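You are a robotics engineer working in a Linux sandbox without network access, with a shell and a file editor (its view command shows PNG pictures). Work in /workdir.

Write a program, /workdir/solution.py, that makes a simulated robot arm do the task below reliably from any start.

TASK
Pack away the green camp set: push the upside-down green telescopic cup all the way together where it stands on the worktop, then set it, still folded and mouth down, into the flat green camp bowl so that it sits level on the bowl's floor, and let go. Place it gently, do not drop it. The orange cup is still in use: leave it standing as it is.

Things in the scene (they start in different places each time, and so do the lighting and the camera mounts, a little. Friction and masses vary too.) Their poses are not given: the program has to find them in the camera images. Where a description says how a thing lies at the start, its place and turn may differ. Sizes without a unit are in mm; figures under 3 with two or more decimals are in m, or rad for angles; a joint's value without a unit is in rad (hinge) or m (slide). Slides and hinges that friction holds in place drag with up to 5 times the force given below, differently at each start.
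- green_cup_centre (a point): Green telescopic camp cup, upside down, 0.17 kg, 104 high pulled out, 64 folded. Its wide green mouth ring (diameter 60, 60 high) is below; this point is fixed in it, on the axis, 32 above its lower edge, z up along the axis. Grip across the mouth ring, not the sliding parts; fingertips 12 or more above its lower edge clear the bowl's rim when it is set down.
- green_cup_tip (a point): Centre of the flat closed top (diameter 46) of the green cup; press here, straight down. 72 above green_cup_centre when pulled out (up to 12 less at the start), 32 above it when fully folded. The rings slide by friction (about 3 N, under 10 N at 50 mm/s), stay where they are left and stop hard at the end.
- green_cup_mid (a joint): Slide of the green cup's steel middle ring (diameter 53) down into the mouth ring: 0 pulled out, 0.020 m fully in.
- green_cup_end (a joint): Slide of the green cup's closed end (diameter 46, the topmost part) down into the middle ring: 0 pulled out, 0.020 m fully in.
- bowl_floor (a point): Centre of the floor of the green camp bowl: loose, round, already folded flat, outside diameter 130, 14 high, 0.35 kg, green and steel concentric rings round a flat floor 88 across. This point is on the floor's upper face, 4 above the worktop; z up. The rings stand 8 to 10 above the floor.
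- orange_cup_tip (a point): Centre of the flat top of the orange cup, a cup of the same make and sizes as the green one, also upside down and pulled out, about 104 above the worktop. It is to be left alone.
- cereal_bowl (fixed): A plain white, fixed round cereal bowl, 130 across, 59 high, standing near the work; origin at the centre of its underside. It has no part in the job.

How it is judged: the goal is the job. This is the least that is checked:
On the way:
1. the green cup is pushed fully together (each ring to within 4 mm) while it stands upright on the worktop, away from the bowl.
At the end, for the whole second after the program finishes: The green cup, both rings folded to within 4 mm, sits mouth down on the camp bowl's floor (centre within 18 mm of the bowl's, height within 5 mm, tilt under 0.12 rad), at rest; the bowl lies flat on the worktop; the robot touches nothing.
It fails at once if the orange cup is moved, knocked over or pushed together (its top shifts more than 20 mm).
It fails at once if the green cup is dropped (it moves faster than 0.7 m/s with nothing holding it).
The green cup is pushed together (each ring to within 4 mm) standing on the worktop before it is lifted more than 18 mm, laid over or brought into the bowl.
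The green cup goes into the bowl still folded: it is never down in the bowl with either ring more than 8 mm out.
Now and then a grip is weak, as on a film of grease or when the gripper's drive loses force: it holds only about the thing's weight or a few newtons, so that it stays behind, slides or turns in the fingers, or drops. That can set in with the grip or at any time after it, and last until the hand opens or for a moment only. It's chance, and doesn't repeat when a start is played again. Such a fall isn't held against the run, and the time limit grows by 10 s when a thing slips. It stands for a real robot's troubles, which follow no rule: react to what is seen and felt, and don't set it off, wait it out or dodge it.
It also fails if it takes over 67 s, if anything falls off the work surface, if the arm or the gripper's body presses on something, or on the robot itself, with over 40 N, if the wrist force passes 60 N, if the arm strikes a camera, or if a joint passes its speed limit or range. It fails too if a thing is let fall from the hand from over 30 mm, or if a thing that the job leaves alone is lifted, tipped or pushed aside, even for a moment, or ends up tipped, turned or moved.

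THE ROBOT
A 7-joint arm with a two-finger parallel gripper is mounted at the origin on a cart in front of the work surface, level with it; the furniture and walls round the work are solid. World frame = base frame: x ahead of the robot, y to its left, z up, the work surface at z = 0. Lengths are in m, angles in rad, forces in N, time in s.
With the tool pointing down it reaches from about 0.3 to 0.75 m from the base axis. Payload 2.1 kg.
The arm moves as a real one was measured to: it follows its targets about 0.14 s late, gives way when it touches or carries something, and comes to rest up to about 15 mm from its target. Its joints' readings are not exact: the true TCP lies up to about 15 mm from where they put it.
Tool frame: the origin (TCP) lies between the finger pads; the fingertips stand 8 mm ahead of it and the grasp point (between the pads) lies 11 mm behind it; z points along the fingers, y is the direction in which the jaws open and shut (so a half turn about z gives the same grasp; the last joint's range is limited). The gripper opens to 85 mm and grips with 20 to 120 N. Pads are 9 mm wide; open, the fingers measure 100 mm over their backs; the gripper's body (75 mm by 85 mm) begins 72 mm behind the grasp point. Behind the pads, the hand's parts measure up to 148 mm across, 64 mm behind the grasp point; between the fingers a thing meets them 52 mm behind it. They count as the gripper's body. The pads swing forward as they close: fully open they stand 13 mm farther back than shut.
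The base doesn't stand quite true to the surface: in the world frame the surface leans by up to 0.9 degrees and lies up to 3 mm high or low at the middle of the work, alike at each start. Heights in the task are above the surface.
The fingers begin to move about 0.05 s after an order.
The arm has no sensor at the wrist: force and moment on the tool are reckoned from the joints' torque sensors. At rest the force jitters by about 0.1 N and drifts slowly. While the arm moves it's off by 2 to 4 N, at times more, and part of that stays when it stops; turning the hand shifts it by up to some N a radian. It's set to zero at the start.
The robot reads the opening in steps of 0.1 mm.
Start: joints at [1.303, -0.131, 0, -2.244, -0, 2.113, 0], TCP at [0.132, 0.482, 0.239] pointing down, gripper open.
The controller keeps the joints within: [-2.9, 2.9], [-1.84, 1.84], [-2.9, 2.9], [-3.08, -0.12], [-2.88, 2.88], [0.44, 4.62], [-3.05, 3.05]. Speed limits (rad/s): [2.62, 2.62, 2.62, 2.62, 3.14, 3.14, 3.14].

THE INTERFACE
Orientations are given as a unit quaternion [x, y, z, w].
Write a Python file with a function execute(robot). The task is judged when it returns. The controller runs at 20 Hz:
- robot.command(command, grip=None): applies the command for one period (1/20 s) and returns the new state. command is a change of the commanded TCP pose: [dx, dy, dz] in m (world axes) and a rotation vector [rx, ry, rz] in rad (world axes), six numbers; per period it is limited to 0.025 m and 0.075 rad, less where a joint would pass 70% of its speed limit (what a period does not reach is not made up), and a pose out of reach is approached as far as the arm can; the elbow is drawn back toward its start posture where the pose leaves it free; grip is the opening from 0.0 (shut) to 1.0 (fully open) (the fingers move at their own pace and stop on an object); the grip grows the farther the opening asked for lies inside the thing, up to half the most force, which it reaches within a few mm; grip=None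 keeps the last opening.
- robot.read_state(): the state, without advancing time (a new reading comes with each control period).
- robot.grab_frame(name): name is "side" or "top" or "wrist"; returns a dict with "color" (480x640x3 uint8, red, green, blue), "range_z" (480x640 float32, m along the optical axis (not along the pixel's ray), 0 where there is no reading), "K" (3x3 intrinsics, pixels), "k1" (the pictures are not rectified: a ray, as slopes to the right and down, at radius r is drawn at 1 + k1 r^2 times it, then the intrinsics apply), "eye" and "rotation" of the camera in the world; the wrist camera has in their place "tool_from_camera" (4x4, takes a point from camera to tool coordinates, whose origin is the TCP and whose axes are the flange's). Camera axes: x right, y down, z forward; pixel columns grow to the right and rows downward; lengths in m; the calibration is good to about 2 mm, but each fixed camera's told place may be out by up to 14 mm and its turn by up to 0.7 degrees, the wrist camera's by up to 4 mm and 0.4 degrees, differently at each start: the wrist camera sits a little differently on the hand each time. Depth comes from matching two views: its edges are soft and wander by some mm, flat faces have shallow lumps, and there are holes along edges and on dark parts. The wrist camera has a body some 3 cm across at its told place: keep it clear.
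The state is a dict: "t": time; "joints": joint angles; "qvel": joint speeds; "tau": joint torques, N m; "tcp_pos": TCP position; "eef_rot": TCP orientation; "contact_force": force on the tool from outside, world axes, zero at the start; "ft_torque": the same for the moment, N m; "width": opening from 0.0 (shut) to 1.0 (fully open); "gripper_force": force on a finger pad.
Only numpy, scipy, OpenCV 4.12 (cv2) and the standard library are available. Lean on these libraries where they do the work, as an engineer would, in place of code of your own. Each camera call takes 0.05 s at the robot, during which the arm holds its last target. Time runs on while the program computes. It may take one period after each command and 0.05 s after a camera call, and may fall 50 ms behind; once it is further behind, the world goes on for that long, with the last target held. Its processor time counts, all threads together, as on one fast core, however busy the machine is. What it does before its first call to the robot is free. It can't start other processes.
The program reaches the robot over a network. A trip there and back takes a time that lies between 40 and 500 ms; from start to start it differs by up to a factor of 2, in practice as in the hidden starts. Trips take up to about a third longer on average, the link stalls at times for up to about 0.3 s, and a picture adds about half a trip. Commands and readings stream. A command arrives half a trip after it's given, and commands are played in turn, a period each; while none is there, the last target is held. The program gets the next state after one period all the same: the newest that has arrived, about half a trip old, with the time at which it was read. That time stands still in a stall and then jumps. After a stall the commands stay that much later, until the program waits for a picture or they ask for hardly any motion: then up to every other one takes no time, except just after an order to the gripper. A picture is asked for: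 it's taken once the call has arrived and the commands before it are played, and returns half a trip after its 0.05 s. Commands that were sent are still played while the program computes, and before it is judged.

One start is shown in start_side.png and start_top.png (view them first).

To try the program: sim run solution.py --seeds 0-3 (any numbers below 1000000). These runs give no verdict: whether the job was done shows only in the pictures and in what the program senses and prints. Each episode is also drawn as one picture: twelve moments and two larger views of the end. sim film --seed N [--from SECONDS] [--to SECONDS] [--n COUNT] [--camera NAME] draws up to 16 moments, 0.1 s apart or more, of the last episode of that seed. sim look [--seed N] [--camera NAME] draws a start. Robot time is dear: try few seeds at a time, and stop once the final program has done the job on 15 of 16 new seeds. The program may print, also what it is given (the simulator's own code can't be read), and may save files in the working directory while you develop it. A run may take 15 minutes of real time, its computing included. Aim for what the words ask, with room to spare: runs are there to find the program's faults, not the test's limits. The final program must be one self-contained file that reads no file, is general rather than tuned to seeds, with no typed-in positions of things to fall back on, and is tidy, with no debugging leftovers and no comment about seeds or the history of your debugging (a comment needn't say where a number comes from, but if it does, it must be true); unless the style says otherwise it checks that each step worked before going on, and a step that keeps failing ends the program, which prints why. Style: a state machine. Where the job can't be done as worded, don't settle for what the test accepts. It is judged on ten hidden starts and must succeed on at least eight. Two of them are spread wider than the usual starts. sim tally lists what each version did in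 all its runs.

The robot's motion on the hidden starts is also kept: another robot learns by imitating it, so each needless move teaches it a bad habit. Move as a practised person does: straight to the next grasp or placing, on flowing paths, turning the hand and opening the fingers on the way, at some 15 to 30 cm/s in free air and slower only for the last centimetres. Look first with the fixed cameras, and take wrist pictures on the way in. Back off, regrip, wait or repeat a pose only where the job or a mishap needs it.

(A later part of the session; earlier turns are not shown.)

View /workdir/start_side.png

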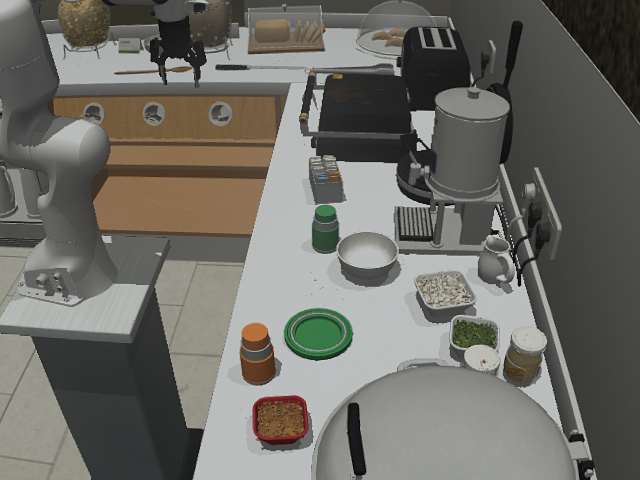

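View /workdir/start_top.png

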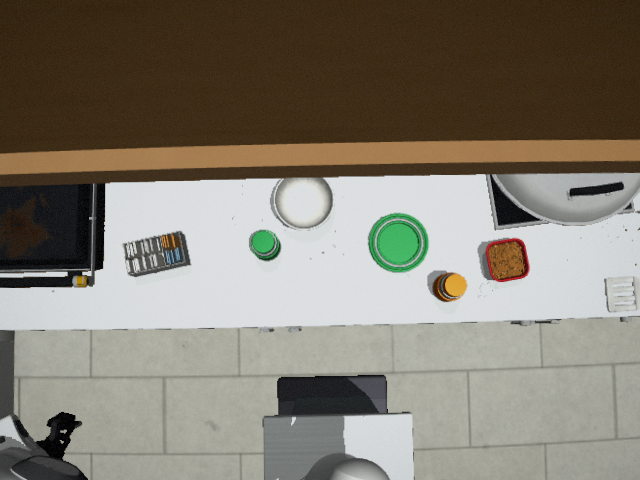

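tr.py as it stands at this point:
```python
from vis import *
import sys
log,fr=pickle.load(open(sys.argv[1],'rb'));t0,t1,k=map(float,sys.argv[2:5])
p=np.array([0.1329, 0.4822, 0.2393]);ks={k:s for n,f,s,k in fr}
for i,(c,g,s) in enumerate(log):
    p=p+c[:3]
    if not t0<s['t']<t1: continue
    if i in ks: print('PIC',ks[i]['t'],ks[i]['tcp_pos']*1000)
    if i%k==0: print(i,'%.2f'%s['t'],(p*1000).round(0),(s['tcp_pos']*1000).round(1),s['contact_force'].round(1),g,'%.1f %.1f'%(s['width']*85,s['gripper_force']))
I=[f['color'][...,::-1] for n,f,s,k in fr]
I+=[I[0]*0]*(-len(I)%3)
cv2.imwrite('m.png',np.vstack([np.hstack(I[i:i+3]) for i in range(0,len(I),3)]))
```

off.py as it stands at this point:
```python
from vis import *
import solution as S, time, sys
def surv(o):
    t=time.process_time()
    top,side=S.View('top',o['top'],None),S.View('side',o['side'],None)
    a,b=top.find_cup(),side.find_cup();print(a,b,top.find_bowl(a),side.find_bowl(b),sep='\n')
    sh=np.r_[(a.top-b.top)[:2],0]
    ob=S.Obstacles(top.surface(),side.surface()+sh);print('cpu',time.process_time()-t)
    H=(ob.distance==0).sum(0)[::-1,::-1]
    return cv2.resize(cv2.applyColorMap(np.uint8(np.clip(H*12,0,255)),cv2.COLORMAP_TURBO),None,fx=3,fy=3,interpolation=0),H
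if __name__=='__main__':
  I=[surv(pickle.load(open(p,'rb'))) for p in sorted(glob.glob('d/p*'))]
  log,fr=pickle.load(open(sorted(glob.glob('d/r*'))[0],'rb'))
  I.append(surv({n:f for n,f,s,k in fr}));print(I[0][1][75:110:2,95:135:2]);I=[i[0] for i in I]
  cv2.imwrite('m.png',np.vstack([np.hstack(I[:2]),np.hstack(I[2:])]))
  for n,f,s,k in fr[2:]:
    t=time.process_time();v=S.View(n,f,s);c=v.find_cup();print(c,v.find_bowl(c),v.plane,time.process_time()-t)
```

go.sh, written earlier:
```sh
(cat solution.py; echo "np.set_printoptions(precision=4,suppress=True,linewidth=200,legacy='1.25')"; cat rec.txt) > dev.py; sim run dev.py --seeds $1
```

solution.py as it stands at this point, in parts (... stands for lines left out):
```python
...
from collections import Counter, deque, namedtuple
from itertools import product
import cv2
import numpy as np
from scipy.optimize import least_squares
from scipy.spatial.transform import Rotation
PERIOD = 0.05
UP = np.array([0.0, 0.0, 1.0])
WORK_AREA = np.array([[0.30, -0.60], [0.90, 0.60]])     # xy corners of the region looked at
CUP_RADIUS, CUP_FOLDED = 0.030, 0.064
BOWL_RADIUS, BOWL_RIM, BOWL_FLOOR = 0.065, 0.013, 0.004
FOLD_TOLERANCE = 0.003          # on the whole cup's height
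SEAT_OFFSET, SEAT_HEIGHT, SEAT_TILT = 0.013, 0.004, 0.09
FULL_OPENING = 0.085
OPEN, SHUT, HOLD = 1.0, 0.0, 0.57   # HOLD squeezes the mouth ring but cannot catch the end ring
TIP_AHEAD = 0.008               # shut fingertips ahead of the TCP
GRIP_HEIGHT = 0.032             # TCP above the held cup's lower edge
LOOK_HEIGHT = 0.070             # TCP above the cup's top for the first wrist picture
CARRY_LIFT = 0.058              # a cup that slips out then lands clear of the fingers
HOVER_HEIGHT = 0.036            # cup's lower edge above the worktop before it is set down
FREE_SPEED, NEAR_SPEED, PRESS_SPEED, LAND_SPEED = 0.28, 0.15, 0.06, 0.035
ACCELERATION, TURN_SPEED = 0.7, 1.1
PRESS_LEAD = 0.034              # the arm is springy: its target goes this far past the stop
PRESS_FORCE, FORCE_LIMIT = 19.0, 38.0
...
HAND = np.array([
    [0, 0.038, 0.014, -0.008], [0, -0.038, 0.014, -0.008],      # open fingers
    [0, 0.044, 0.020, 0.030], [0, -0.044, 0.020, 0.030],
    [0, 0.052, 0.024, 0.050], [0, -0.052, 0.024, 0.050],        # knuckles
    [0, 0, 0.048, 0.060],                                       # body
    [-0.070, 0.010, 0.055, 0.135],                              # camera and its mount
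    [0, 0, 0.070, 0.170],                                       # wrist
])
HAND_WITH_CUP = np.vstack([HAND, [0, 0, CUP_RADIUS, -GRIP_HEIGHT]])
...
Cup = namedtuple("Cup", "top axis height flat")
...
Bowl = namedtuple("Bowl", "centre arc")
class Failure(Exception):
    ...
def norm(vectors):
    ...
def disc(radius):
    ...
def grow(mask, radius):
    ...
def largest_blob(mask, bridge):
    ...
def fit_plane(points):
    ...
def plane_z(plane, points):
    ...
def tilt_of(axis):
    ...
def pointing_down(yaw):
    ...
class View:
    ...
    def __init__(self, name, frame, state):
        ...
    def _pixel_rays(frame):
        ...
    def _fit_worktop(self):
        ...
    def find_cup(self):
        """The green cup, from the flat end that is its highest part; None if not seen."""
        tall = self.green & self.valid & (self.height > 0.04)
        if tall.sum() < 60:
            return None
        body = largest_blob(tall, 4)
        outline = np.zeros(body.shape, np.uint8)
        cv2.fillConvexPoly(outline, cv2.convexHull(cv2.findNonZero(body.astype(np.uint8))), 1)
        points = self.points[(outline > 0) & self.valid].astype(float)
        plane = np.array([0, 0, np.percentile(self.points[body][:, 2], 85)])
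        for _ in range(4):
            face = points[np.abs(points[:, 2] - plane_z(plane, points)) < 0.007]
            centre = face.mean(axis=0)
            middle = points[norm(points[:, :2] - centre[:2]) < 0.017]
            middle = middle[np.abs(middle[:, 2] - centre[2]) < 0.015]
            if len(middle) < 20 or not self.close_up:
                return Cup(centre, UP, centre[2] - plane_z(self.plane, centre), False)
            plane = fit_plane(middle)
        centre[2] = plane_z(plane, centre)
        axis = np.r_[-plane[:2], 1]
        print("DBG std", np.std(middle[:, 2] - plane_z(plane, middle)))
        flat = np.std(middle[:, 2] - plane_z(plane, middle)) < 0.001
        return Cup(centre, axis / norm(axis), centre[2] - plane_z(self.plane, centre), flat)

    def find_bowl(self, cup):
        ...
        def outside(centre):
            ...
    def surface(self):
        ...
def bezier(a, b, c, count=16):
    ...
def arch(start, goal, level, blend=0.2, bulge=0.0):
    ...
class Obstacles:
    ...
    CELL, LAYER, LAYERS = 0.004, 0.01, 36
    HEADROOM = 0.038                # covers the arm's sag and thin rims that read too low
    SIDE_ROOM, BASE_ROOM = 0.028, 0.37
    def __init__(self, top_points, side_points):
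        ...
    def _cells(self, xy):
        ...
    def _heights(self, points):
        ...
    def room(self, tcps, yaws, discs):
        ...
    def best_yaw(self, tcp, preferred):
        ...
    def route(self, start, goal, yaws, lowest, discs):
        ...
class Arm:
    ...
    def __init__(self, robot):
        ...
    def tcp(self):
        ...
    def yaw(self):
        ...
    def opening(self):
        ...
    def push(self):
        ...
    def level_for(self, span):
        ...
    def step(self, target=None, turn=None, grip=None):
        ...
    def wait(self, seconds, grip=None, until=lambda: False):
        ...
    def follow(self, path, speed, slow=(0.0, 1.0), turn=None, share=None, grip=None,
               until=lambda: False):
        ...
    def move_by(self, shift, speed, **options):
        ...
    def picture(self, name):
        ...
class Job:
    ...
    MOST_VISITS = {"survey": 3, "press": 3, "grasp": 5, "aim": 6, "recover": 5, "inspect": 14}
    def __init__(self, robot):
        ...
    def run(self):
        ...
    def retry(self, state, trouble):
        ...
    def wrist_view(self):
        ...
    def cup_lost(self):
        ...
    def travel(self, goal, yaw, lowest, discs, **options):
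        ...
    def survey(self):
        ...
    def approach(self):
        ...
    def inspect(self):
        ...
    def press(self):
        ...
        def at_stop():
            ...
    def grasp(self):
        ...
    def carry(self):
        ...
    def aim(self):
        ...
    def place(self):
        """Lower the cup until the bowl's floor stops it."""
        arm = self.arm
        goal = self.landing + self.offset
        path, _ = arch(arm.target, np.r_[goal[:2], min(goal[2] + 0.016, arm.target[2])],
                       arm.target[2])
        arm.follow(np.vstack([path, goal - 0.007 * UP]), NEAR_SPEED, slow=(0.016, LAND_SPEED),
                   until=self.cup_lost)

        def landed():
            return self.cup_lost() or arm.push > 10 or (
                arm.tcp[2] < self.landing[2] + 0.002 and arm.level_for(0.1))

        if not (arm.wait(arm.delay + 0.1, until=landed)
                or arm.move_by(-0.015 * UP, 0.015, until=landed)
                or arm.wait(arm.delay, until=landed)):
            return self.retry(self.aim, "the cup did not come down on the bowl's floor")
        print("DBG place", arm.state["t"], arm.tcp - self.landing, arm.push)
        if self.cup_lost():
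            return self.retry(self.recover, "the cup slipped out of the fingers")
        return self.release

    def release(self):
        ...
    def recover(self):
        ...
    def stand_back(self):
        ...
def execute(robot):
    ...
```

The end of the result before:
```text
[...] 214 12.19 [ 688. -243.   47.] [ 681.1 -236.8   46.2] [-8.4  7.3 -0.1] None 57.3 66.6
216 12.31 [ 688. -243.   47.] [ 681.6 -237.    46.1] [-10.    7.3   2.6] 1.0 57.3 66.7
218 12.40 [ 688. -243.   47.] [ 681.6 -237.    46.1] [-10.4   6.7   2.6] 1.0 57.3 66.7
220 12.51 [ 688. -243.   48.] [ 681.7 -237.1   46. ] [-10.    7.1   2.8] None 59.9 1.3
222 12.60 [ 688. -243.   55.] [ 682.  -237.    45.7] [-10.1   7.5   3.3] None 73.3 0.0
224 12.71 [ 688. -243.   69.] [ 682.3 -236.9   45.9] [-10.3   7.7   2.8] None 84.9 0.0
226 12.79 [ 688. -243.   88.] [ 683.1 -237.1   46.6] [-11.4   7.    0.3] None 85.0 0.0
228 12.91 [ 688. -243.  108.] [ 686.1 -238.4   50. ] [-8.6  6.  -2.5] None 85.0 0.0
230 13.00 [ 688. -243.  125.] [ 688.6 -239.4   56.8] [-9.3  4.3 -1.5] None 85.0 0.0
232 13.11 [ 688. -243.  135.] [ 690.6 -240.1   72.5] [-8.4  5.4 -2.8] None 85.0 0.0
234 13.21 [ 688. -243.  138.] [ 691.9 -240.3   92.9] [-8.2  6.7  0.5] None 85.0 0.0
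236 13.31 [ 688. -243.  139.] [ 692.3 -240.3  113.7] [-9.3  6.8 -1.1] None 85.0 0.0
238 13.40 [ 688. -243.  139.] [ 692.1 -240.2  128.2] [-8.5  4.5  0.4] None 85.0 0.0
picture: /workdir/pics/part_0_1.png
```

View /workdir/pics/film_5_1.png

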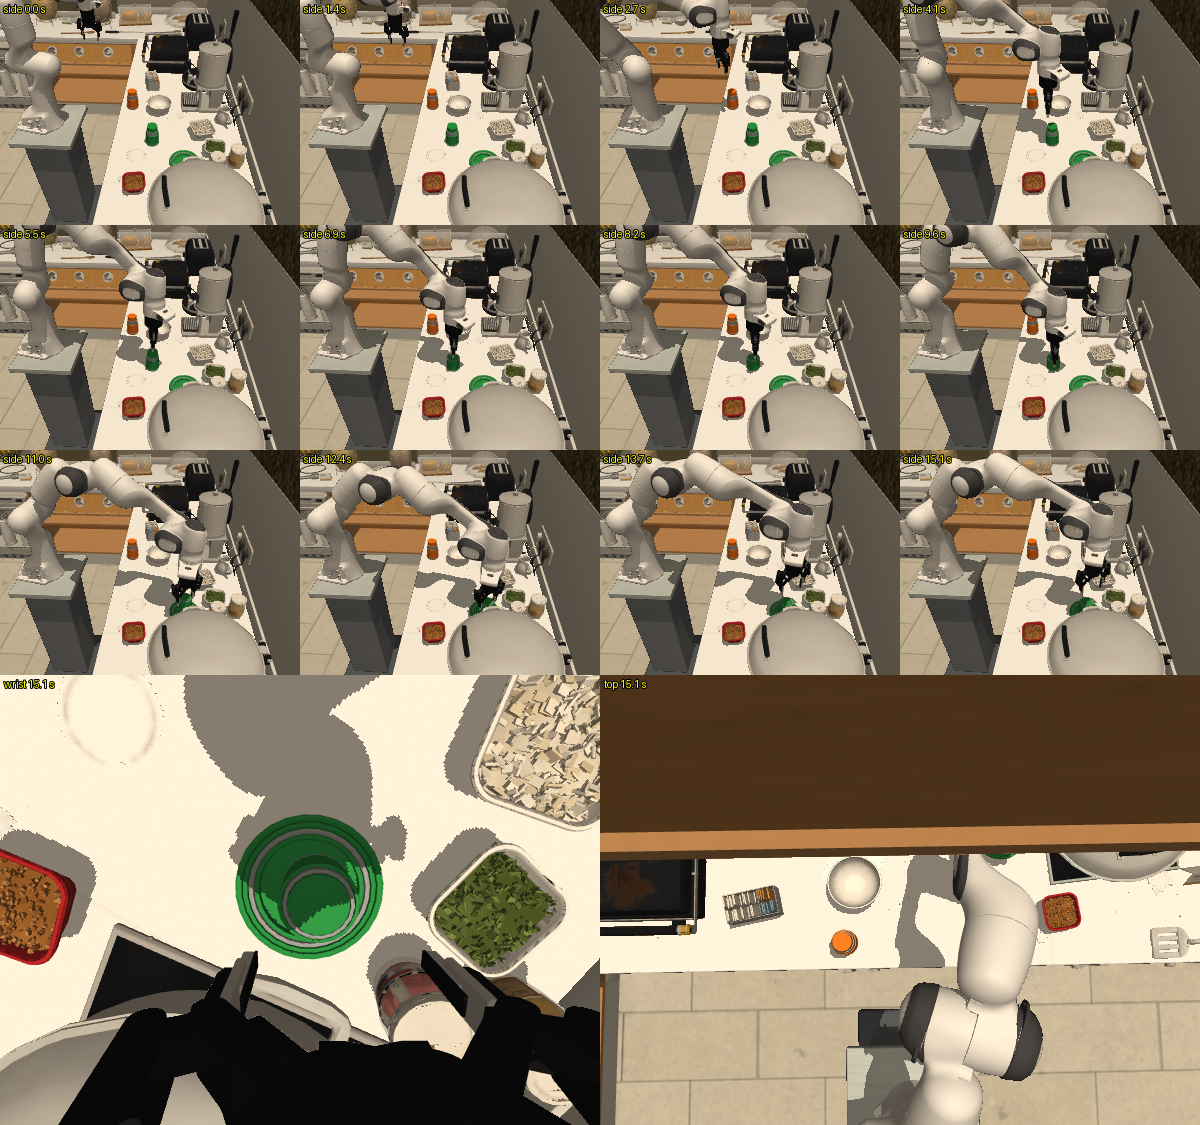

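```bash
cd /workdir; python3 - <<'E'
s=open('solution.py').read()
def rep(a,b):
    global s
    assert s.count(a)==1,a
    s=s.replace(a,b)
rep('''        print("DBG std", np.std(middle[:, 2] - plane_z(plane, middle)))\n''','')
rep("middle)) < 0.001\n","middle)) < 0.0011\n")
rep("goal - 0.007 * UP","goal - 0.009 * UP")
rep("arm.push > 10 or","arm.push > unloaded + 12 or")
rep("        goal = self.landing + self.offset\n","        goal, unloaded = self.landing + self.offset, arm.push\n")
open('solution.py','w').write(s)
E
for s in 21 23 15 14; do sh go.sh $s; done
```

```text
seed 21: ran (16.0 s, 0.12 s of it while the program computed)
  peaks (forces smoothed over 0.04 s; joint_speed as a share of its limit): {'wrist_N': 21.68, 'joint_speed': 0.19}
  printed:
    DBG inspect 3.35 Cup(top=array([0.5005, 0.2515, 0.1065]), axis=array([-0.0139, -0.0289,  0.9995]), height=0.09682910377749208, flat=True) None off 0.46050638249044723 err [-0.0041 -0.0033 -0.0052] yaw 1.090315321067298
    DBG press 5.5167 19.031313757570768 [ 0.0058  0.002  -0.0029]
    DBG inspect 6.9917 Cup(top=array([0.5012, 0.2493, 0.0719]), axis=array([-0.012 , -0.0233,  0.9997]), height=0.06363143882844269, flat=True) None off 0.45822621189510354 err [ 0.0012  0.0036 -0.0068] yaw 1.090315321067298
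    DBG grasp 8.3917 [0.0021 0.0046 0.0034] 0.05734514051522248 66.41362959053367
    DBG aim 11.85 [-0.0023 -0.0049  0.0287] [ 0.0004 -0.0097  1.    ] Bowl(centre=array([ 0.5432, -0.2098,  0.007 ]), arc=3.0) [-0.0039 -0.0032 -0.0027] err [-0.0058  0.0027 -0.009 ] yaw 1.1223841144597673
    DBG place 13.1 [-0.0003  0.0012 -0.0009] 0.9731171057557697
    DBG inspect 14.6083 Cup(top=array([ 0.5429, -0.2065,  0.074 ]), axis=array([-0.0198, -0.0082,  0.9998]), height=0.06760358221238835, flat=True) Bowl(centre=array([ 0.5417, -0.2096,  0.0064]), arc=6.4) off 0.0032841371179067064 err [ 0.0038  0.0028 -0.002 ] yaw 1.1223841144597673
    Done: the folded cup sits 3 mm from the bowl's centre.
    /workdir/d/r1799224717993925263.pkl
seed 21 drawn, picture: /workdir/pics/film_7_21.png
1 run
seed 23: ran (15.31 s, 0.12 s of it while the program computed)
  peaks (forces smoothed over 0.04 s; joint_speed as a share of its limit): {'wrist_N': 19.77, 'joint_speed': 0.19}
  printed:
    DBG inspect 3.5917 Cup(top=array([0.5338, 0.2428, 0.1083]), axis=array([-0.0157, -0.0229,  0.9996]), height=0.09588426844987573, flat=True) Bowl(centre=array([0.5334, 0.049 , 0.0069]), arc=2.8000000000000003) off 0.19377855590441462 err [-0.0041 -0.0026 -0.005 ] yaw 1.1927168762214218
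    DBG press 5.8333 19.610674474770608 [ 0.005   0.0013 -0.005 ]
    DBG inspect 7.5083 Cup(top=array([0.5384, 0.2437, 0.0745]), axis=array([-0.0136, -0.0239,  0.9996]), height=0.06370304290039201, flat=True) Bowl(centre=array([0.533 , 0.0443, 0.0065]), arc=2.0) off 0.19469263236667617 err [ 0.0016  0.0032 -0.0065] yaw 1.1927168762214218
    DBG grasp 8.9333 [0.0023 0.0039 0.0031] 0.057230679156908666 65.61553275212646
    DBG aim 10.9583 [-0.0031 -0.0073  0.0292] [-0.0003 -0.0264  0.9997] Bowl(centre=array([0.5365, 0.0475, 0.0088]), arc=3.2) [ 0.003  -0.0016  0.0019] err [-0.0009  0.0014 -0.0047] yaw 1.2261542889348347
    DBG place 12.1667 [-0.0039 -0.0003 -0.0002] 2.3169554115828186
    DBG inspect 13.9167 Cup(top=array([0.5318, 0.0484, 0.0766]), axis=array([-0.0135, -0.0214,  0.9997]), height=0.06777828308186172, flat=True) Bowl(centre=array([0.5365, 0.0449, 0.0088]), arc=6.4) off 0.005834070458280135 err [ 0.0025  0.0041 -0.0038] yaw 1.2261542889348347
    Done: the folded cup sits 6 mm from the bowl's centre.
    /workdir/d/r1799224740693817509.pkl
seed 23 drawn, picture: /workdir/pics/film_8_23.png
1 run
seed 15: ran (18.06 s, 0.13 s of it while the program computed)
  peaks (forces smoothed over 0.04 s; joint_speed as a share of its limit): {'wrist_N': 27.45, 'joint_speed': 0.22}
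  printed:
    DBG inspect 5.0583 Cup(top=array([ 0.4121, -0.2551,  0.1054]), axis=array([-0.0252, -0.004 ,  0.9997]), height=0.101572689652179, flat=True) None off 0.49759760868165215 err [-0.0042  0.0041 -0.0033] yaw -0.08992930561097397
    DBG press 7.5 24.64453168719187 [ 0.0054 -0.0033 -0.0015]
    DBG inspect 9.175 Cup(top=array([ 0.4138, -0.2597,  0.0685]), axis=array([-0.0304, -0.0038,  0.9995]), height=0.06380749615520852, flat=True) None off 0.5013962126547435 err [ 0.0035  0.0024 -0.0072] yaw -0.08992930561097397
    DBG grasp 10.7083 [ 0.0022 -0.0006  0.001 ] 0.05837529274004684 38.70767533779144
    DBG aim 13.9083 [-0.0059 -0.0034  0.0072] [ 0.0593 -0.0073  0.9982] Bowl(centre=array([0.5832, 0.2169, 0.0098]), arc=3.0) [0.0113 0.0008 0.006 ] err [-0.0035  0.0011  0.0019] yaw -0.075086214015838
    DBG place 14.8833 [ 0.0007 -0.0057  0.0006] 7.2619402071917
    DBG inspect 16.6333 Cup(top=array([0.5888, 0.2117, 0.0778]), axis=array([-0.0177, -0.0146,  0.9997]), height=0.06774562641655905, flat=True) Bowl(centre=array([0.5808, 0.2214, 0.01  ]), arc=4.800000000000001) off 0.012556093372070991 err [ 0.0033 -0.002  -0.0027] yaw -0.075086214015838
    Done: the folded cup sits 13 mm from the bowl's centre.
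    /workdir/d/r1799224772379998575.pkl
seed 15 drawn, picture: /workdir/pics/film_9_15.png
1 run
seed 14: ran (14.89 s, 0.13 s of it while the program computed)
  peaks (forces smoothed over 0.04 s; joint_speed as a share of its limit): {'wrist_N': 25.9, 'joint_speed': 0.3}
  printed:
    DBG inspect 4.0917 Cup(top=array([ 0.4263, -0.0731,  0.0956]), axis=array([-0.0102, -0.0136,  0.9999]), height=0.09445280252252292, flat=True) Bowl(centre=array([ 0.5727, -0.0604,  0.0037]), arc=2.6) off 0.14702442440452382 err [-0.0032  0.0015 -0.0025] yaw 0.12228195986454796
    DBG press 6.1417 21.343390326030658 [ 0.006  -0.0003  0.0016]
    DBG inspect 7.6917 Cup(top=array([ 0.4305, -0.0756,  0.0664]), axis=array([-0.0182, -0.0123,  0.9998]), height=0.06405630723766359, flat=True) Bowl(centre=array([ 0.5727, -0.0633,  0.0051]), arc=1.8) off 0.14306713307942331 err [ 0.0025  0.0035 -0.0074] yaw 0.12228195986454796
    DBG grasp 9.1 [ 0.0009 -0.0005  0.0023] 0.05757406323185012 65.99763885140419
    DBG aim 10.8167 [-0.0013  0.0013  0.0303] [-0.0156 -0.0053  0.9999] Bowl(centre=array([ 0.5715, -0.0613,  0.0044]), arc=3.2) [-0.0013 -0.0009  0.0007] err [-0.0067 -0.0017 -0.0085] yaw 0.15674871974935367
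    DBG place 11.975 [-0.0012  0.0009  0.0008] -1.8309547133562496
    DBG inspect 13.5 Cup(top=array([ 0.5703, -0.0595,  0.0728]), axis=array([-0.0203, -0.0101,  0.9997]), height=0.06805413496789313, flat=True) Bowl(centre=array([ 0.5688, -0.0609,  0.0047]), arc=6.4) off 0.0020086252806647033 err [ 0.0029  0.0001 -0.0019] yaw 0.15674871974935367
    Done: the folded cup sits 2 mm from the bowl's centre.
    /workdir/d/r1799224795389666172.pkl
seed 14 drawn, picture: /workdir/pics/film_10_14.png
1 run
```

```bash
cd /workdir; python3 tr.py d/r1799224772379998575.pkl 10.3 16 1; sim film --seed 15 --from 10.6 --to 15.2 --n 16 --camera wrist; sim film --seed 21 --from 7 --to 12 --n 12
```

```bash
cd /workdir; ls -t pics | head -3
```

```text
165 10.31 [ 418. -264.   40.] [ 416.7 -261.    47.2] [ 0.  -2.7  2.2] 0.57 85.0 0.0
166 10.34 [ 418. -264.   40.] [ 416.4 -260.9   44.2] [ 1.1 -3.   0.8] 0.57 85.0 0.0
167 10.39 [ 418. -264.   40.] [ 415.9 -260.7   40.7] [-0.5 -1.4  2.2] 0.57 85.0 0.0
168 10.46 [ 418. -264.   40.] [ 415.5 -260.4   38. ] [ 1.2 -4.2  1.7] 0.57 85.0 0.0
169 10.51 [ 418. -264.   40.] [ 415.4 -260.3   37.3] [-0.1 -2.9  3. ] 0.57 85.0 0.0
170 10.55 [ 418. -264.   40.] [ 415.5 -260.3   37.3] [-0.  -2.3  3.4] 0.57 81.5 0.0
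171 10.60 [ 418. -264.   40.] [ 415.6 -260.4   37.3] [ 0.8 -2.9  2.8] 0.57 74.2 0.0
172 10.66 [ 418. -264.   40.] [ 415.7 -260.4   37.3] [ 0.5 -3.1  2.6] 0.57 65.5 0.2
173 10.71 [ 418. -264.   40.] [ 416.  -260.3   37.4] [-11.2   2.1  44.2] 0.57 58.4 38.7
174 10.73 [ 418. -264.   40.] [ 416.5 -260.7   38.7] [-0.4 -2.4  2.1] None 57.3 66.6
175 10.78 [ 418. -264.   41.] [ 416.9 -261.1   39.4] [-0.5 -2.   0.6] None 57.3 66.6
176 10.87 [ 418. -264.   44.] [ 416.6 -260.9   39. ] [-1.  -2.5 -0.7] None 57.3 66.6
177 10.90 [ 418. -264.   48.] [ 416.6 -260.9   38.9] [-1.9 -2.3 -0.2] None 57.3 66.8
178 10.94 [ 418. -264.   54.] [ 416.6 -260.7   38.7] [-1.7 -2.5  0.4] None 57.3 66.9
179 10.94 [ 418. -264.   61.] [ 416.6 -260.7   38.7] [-1.7 -2.5  0.4] None 57.3 66.9
180 10.94 [ 419. -262.   69.] [ 416.6 -260.7   38.7] [-1.7 -2.5  0.4] None 57.3 66.9
181 11.10 [ 420. -257.   74.] [ 416.7 -260.4   38.6] [-1.7 -3.2  0.8] None 58.9 19.0
182 11.15 [ 423. -249.   79.] [ 416.7 -260.3   38.6] [-1.5 -4.2  2.8] None 58.9 18.9
183 11.18 [ 426. -239.   83.] [ 416.7 -260.3   38.6] [-1.6 -3.9  2.6] None 58.9 18.9
184 11.23 [ 430. -228.   86.] [ 416.7 -260.3   38.6] [-1.4 -4.3  2.7] None 58.9 18.9
185 11.30 [ 434. -215.   89.] [ 416.8 -260.4   38.6] [-1.8 -4.3  1. ] None 58.9 18.7
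186 11.35 [ 438. -202.   91.] [ 417.  -260.5   38.9] [-1.5 -4.9  0.1] None 58.9 18.6
187 11.39 [ 442. -189.   93.] [ 417.3 -260.6   39.7] [-1.  -5.5 -0.6] None 58.9 18.2
188 11.44 [ 446. -175.   94.] [ 417.7 -260.4   42. ] [-0.2 -3.5 -1.9] None 58.9 17.2
189 11.49 [ 451. -162.   95.] [ 418.5 -259.7   45.8] [ 0.3 -3.7 -1.2] None 58.9 15.5
190 11.54 [ 455. -149.   96.] [ 420.  -258.    50.8] [-0.8 -4.5 -3.2] None 58.9 13.3
191 11.59 [ 459. -135.   97.] [ 422.2 -254.8   56.7] [-0.8 -5.8  1.5] None 58.8 12.3
192 11.64 [ 463. -122.   97.] [ 425.2 -249.6   62.9] [ 0.5 -6.2 -3.1] None 55.2 70.9
193 11.67 [ 468. -109.   97.] [ 427.  -246.2   65.9] [-0.7 -4.6 -1.9] None 55.2 67.1
194 11.72 [472. -95.  98.] [ 431.4 -237.9   71.6] [-0.2 -7.1 -1.8] None 55.2 67.0
195 11.78 [476. -82.  98.] [ 436.  -226.4   77.1] [-10.1 -13.2   1. ] None 55.2 67.3
196 11.82 [481. -69.  98.] [ 433.9 -217.2   79.5] [-6.1 -8.5  0.1] None 55.2 67.4
197 11.86 [485. -55.  98.] [ 433.3 -210.    80.5] [-8.  -8.8  0.6] None 55.2 67.3
198 11.91 [489. -42.  98.] [ 433.1 -197.6   81.4] [-7.8 -6.5 -0.4] None 55.2 67.5
199 11.97 [493. -29.  98.] [ 433.8 -179.2   81.9] [-11.   -6.9   1.2] None 55.2 67.5
200 12.02 [498. -15.  98.] [ 435.6 -166.7   82. ] [-8.3 -6.9  2.7] None 55.2 67.5
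201 12.05 [502.  -2.  98.] [ 438.8 -156.2   82.4] [-6.6 -3.6 -0.3] None 55.2 67.3
202 12.10 [506.  11.  98.] [ 446.  -139.9   83.6] [-3.2 -4.1  2.7] None 55.2 67.1
203 12.19 [510.  25.  98.] [ 461.1 -109.5   86.3] [-0.2 -3.1  0.8] None 55.2 67.0
204 12.25 [515.  38.  98.] [468.4 -90.7  88.2] [-0.5 -4.1 -2.3] None 55.2 67.0
205 12.31 [519.  51.  98.] [474.  -73.2  89.9] [ 0.8 -2.8  0.7] None 55.2 67.0
206 12.36 [523.  65.  97.] [478.2 -59.2  91.5] [-1.1 -2.2  0.1] None 55.2 67.0
207 12.42 [528.  78.  97.] [482.5 -43.8  93.3] [-0.5 -3.5  1.4] None 55.2 67.1
208 12.47 [532.  91.  97.] [486.  -31.   94.7] [ 0.2 -5.5  0.4] None 55.2 67.1
209 12.51 [536. 105.  96.] [489.  -20.5  95.8] [-0.4 -6.6 -0.9] None 55.2 67.1
210 12.56 [540. 118.  96.] [492.6  -8.   96.8] [ 0.8 -5.3  1.4] None 55.2 67.1
211 12.61 [545. 131.  95.] [496.2   4.5  97.5] [-1.1 -4.7 -0.1] None 55.2 67.1
212 12.66 [549. 145.  94.] [499.9  17.2  97.9] [-0.5 -4.7 -0.3] None 55.2 67.1
213 12.72 [553. 158.  93.] [504.3  32.1  98.1] [-0.4 -3.  -1.5] None 55.2 67.1
214 12.76 [557. 171.  92.] [507.6  42.9  98.1] [ 1.5 -4.5 -1. ] None 55.2 67.1
215 12.81 [561. 182.  90.] [511.6  55.9  98.1] [ 0.1 -3.6 -1.1] None 55.2 67.1
216 12.85 [564. 193.  88.] [514.9  66.9  97.9] [ 0.7 -4.8  0.4] None 55.2 67.1
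217 12.88 [567. 201.  86.] [517.6  75.6  97.7] [-0.3 -5.   1.5] None 55.2 67.1
218 12.93 [569. 208.  84.] [521.7  88.8  97.3] [-0.3 -3.9  1.9] None 55.2 67.1
219 12.99 [571. 212.  81.] [526.5 104.1  96.8] [ 1.2 -3.9 -0.1] None 55.2 67.1
220 13.06 [571. 215.  78.] [532.  121.5  96. ] [ 0.5 -3.6  0.2] None 55.2 67.1
221 13.11 [572. 216.  76.] [536.  134.6  95.3] [-1.4 -4.3 -0.7] None 55.2 67.1
222 13.16 [572. 216.  75.] [540.1 147.5  94.4] [-0.6 -4.4 -0.7] None 55.2 67.1
223 13.21 [572. 216.  75.] [544.1 160.3  93.3] [ 0.7 -5.5 -0.2] None 55.2 67.1
224 13.26 [572. 216.  75.] [547.8 172.6  91.9] [ 0.9 -4.1 -0.4] None 55.2 67.1
225 13.31 [572. 216.  75.] [551.3 184.3  90.1] [-0.4 -5.1  0.6] None 55.2 67.1
226 13.34 [572. 216.  75.] [553.4 191.5  88.6] [-0.5 -4.3 -0.4] None 55.2 67.1
PIC 13.9083 [568.3941 217.2231  77.0413]
227 13.96 [572. 216.  75.] [568.4 217.3  77. ] [-1.7 -2.4  2.5] None 55.2 67.7
228 14.00 [573. 216.  75.] [568.4 217.3  77. ] [-1.8 -2.4  2.6] None 55.2 67.7
229 14.05 [576. 217.  75.] [568.4 217.3  77. ] [-1.7 -2.2  2.4] None 55.2 67.7
230 14.08 [580. 217.  75.] [568.4 217.3  77. ] [-1.8 -2.3  2.4] None 55.2 67.7
231 14.13 [586. 218.  75.] [568.4 217.3  77. ] [-1.8 -2.2  2.3] None 55.2 67.7
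232 14.20 [591. 218.  75.] [568.4 217.3  77. ] [-1.8 -2.2  2.2] None 55.2 67.7
233 14.26 [595. 219.  75.] [568.4 217.2  77. ] [-2.  -2.2  2.2] None 55.2 67.7
234 14.31 [596. 219.  74.] [568.6 217.1  77.1] [-2.5 -2.5  2.4] None 55.2 67.7
235 14.35 [596. 219.  72.] [568.8 216.9  77.1] [-2.  -2.5  1.7] None 55.2 67.7
236 14.40 [596. 219.  71.] [569.5 216.6  77.3] [-0.9 -1.4  1.6] None 55.2 67.6
237 14.44 [596. 219.  69.] [570.4 216.1  77.5] [ 0.1 -2.   2. ] None 55.2 67.5
238 14.49 [596. 219.  67.] [572.3 215.5  77.5] [-0.1 -2.6  0.1] None 55.2 67.1
239 14.55 [596. 219.  65.] [576.1 214.9  77. ] [-1.6 -0.8  1. ] None 55.2 67.1
240 14.60 [596. 219.  64.] [579.8 214.5  76.2] [-0.9 -2.3 -0.3] None 55.2 67.0
241 14.62 [596. 219.  62.] [581.8 214.4  75.7] [-1.  -3.1 -0.5] None 55.2 67.0
242 14.68 [596. 219.  61.] [585.4 214.3  74.3] [-1.3 -4.1  2.6] None 55.2 67.0
243 14.74 [596. 219.  60.] [588.9 214.3  71.6] [-0.6 -3.6  0.8] None 55.2 67.0
244 14.79 [596. 219.  60.] [591.3 214.1  71.2] [ 1.9 -3.1  2.3] None 55.2 67.2
245 14.81 [596. 219.  60.] [591.9 214.1  71.2] [ 1.2 -2.3  3.4] None 55.2 67.2
246 14.83 [596. 219.  60.] [592.7 214.1  71.1] [-0.2 -4.7 10.1] None 55.2 68.0
247 14.88 [596. 219.  60.] [593.5 214.1  71.1] [-4.  -5.4  8.3] None 55.2 67.9
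248 15.00 [596. 219.  60.] [593.7 214.2  71.1] [-3.9 -6.   9.9] 1.0 55.2 68.1
249 15.04 [596. 219.  60.] [593.7 214.2  71.1] [-4.4 -5.6 11.1] 1.0 55.2 68.2
250 15.09 [596. 219.  60.] [593.8 214.3  71.1] [-3.7 -5.2 10.4] 1.0 55.2 68.2
251 15.14 [596. 219.  60.] [593.9 214.4  71.2] [-4.2 -4.8 10.5] None 55.2 68.2
252 15.19 [596. 219.  61.] [593.9 214.5  71.2] [-4.6 -5.  10.5] None 55.2 68.3
253 15.24 [596. 219.  64.] [594.  214.5  71.2] [-4.8 -5.  10.7] None 55.2 68.3
254 15.28 [596. 219.  68.] [594.1 214.5  71.2] [-4.8 -5.  11.2] None 55.2 68.3
255 15.33 [596. 219.  74.] [593.5 214.6  70. ] [ 0.8 -2.   1.9] None 61.1 0.0
256 15.37 [596. 219.  82.] [592.9 214.5  68.4] [ 1.5 -2.8  3.8] None 66.0 0.0
257 15.41 [596. 219.  91.] [592.  214.2  66.1] [ 2.6 -2.6  4.2] None 72.2 0.0
258 15.46 [596. 219. 101.] [591.3 214.   63.4] [ 0.9 -1.6  3.4] None 79.7 0.0
259 15.55 [596. 219. 111.] [590.5 213.8  59.8] [-0.8 -2.8  3.1] None 84.9 0.0
260 15.58 [596. 219. 121.] [590.5 213.7  59.4] [ 0.2 -4.   1.4] None 85.0 0.0
261 15.63 [596. 219. 130.] [591.  213.9  59.7] [ 0.6 -4.   2.3] None 85.0 0.0
262 15.70 [596. 219. 138.] [593.1 214.8  61.7] [ 0.4 -4.  -0.1] None 85.0 0.0
263 15.74 [596. 219. 144.] [594.6 215.4  63.9] [-1.2 -3.3 -1.4] None 85.0 0.0
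264 15.76 [596. 219. 149.] [595.2 215.6  65.1] [-1.9 -4.1 -2. ] None 85.0 0.0
265 15.81 [596. 219. 152.] [596.6 216.1  69.7] [ 0.3 -2.9 -0.7] None 85.0 0.0
266 15.90 [596. 219. 153.] [598.9 216.8  82.9] [ 1.  -3.9 -2.6] None 85.0 0.0
267 15.96 [596. 219. 154.] [600.1 217.   94.1] [ 0.3 -1.   1.5] None 85.0 0.0
picture: /workdir/pics/part_1_15.png
picture: /workdir/pics/part_2_21.png
```

```text
part_2_21.png
part_1_15.png
film_10_14.png
```

View /workdir/pics/part_1_15.png

View /workdir/pics/part_2_21.png

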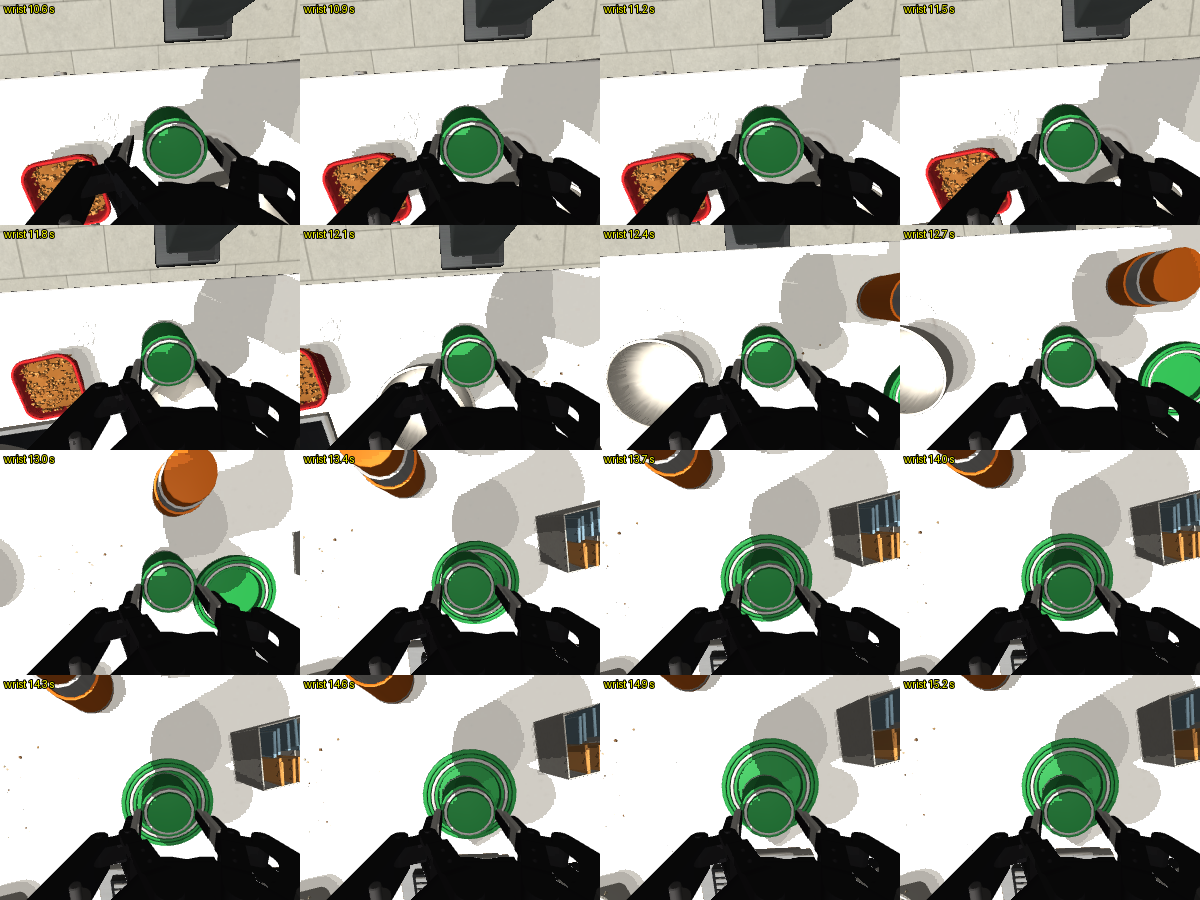

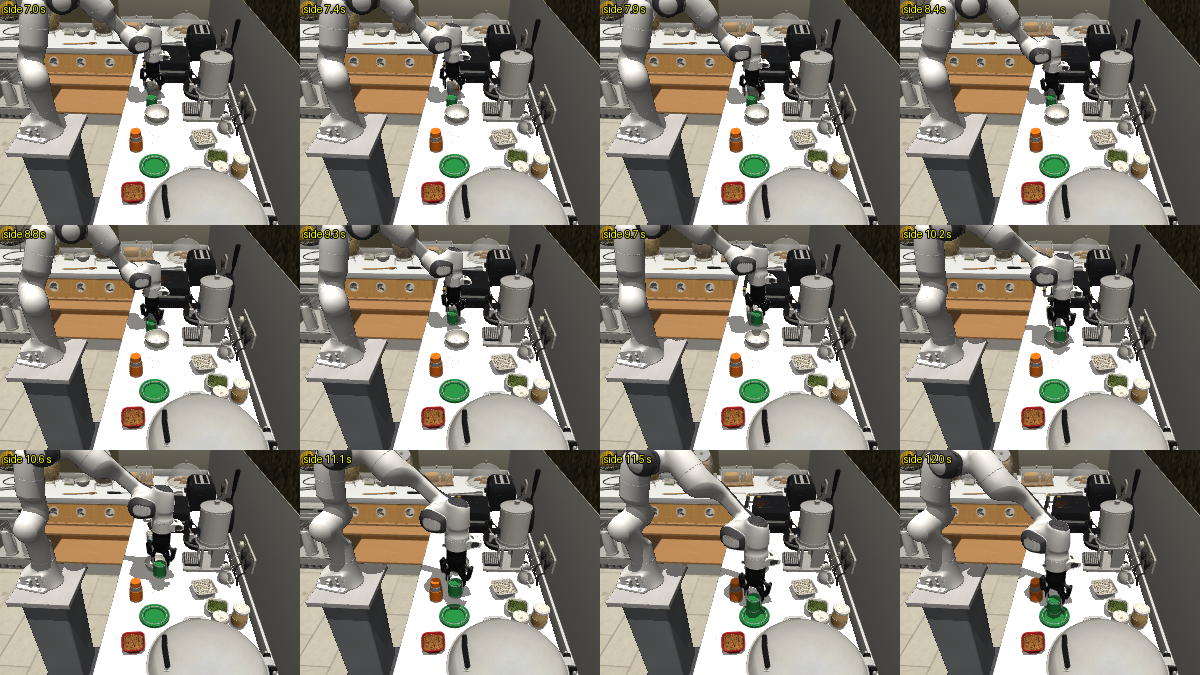

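```bash
cd /workdir; cat > o2.py <<'E'
from off import *
log,fr=pickle.load(open('d/r1799224772379998575.pkl','rb'))
o={n:f for n,f,s,k in fr[:2]}
im,H=surv(o)
top,side=S.View('top',o['top'],None),S.View('side',o['side'],None)
a,b=top.find_cup(),side.find_cup();sh=np.r_[(a.top-b.top)[:2],0]
ob=S.Obstacles(top.surface(),side.surface()+sh);ob.origin+=np.r_[np.array([.4121,-.2551])-a.top[:2],.004]
st=np.array([.418,-.264,.04]);g=np.array([.572,.216,.075])
print(ob.room(np.array([st,g]),np.array([-.09,-.07]),S.HAND_WITH_CUP))
t=time.process_time();p,sh=ob.route(st,g,(-.09,-.075),.098,S.HAND_WITH_CUP);print(time.process_time()-t)
print(np.c_[p,ob.room(p,sh*0-.08,S.HAND_WITH_CUP)][::2])
cv2.imwrite('m.png',np.hstack([im[:450],o['top']['color'][:450,:,::-1]]))
E
OMP_NUM_THREADS=1 python3 o2.py
```

View /workdir/m.png

```text
Cup(top=array([ 0.4122, -0.2394,  0.0984]), axis=array([0., 0., 1.]), height=np.float64(0.10132886537044518), flat=False)
Cup(top=array([ 0.41  , -0.2522,  0.0931]), axis=array([0., 0., 1.]), height=np.float64(0.10013036459161985), flat=False)
Bowl(centre=array([0.572 , 0.2318, 0.0021]), arc=5.0)
Bowl(centre=array([ 0.5733,  0.2353, -0.0036]), arc=3.4000000000000004)
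cpu 0.099748593
[-0.0424  0.0555]
0.0034521339999999956
[[ 0.418  -0.264   0.04   -0.0424]
 [ 0.4183 -0.2632  0.0666 -0.0244]
 [ 0.4204 -0.2564  0.075  -0.0188]
 [ 0.4248 -0.2428  0.082  -0.0212]
 [ 0.4313 -0.2225  0.0878 -0.0212]
 [ 0.44   -0.1954  0.0922 -0.0132]
 [ 0.4509 -0.1616  0.0954 -0.0172]
 [ 0.4639 -0.121   0.0974  0.0004]
 [ 0.4791 -0.0736  0.098   0.0419]
 [ 0.4805 -0.0693  0.098   0.0459]
 [ 0.4832 -0.0606  0.098   0.0532]
 [ 0.486  -0.052   0.098   0.0604]
 [ 0.4888 -0.0434  0.098   0.0684]
 [ 0.4915 -0.0348  0.098   0.0756]
 [ 0.4943 -0.0262  0.098   0.0828]
 [ 0.4971 -0.0175  0.098   0.0872]
 [ 0.4998 -0.0089  0.098   0.0816]
 [ 0.5026 -0.0003  0.098   0.0799]
 [ 0.5054  0.0083  0.098   0.0751]
 [ 0.5081  0.0169  0.098   0.0735]
 [ 0.5109  0.0256  0.098   0.0735]
 [ 0.5188  0.0501  0.0979  0.0723]
 [ 0.5329  0.0941  0.0971  0.0603]
 [ 0.5448  0.1314  0.0954  0.066 ]
 [ 0.5546  0.1618  0.093   0.0827]
 [ 0.5622  0.1855  0.0897  0.0795]
 [ 0.5677  0.2025  0.0856  0.0699]
 [ 0.5709  0.2126  0.0807  0.0587]
 [ 0.572   0.216   0.075   0.0555]]
```

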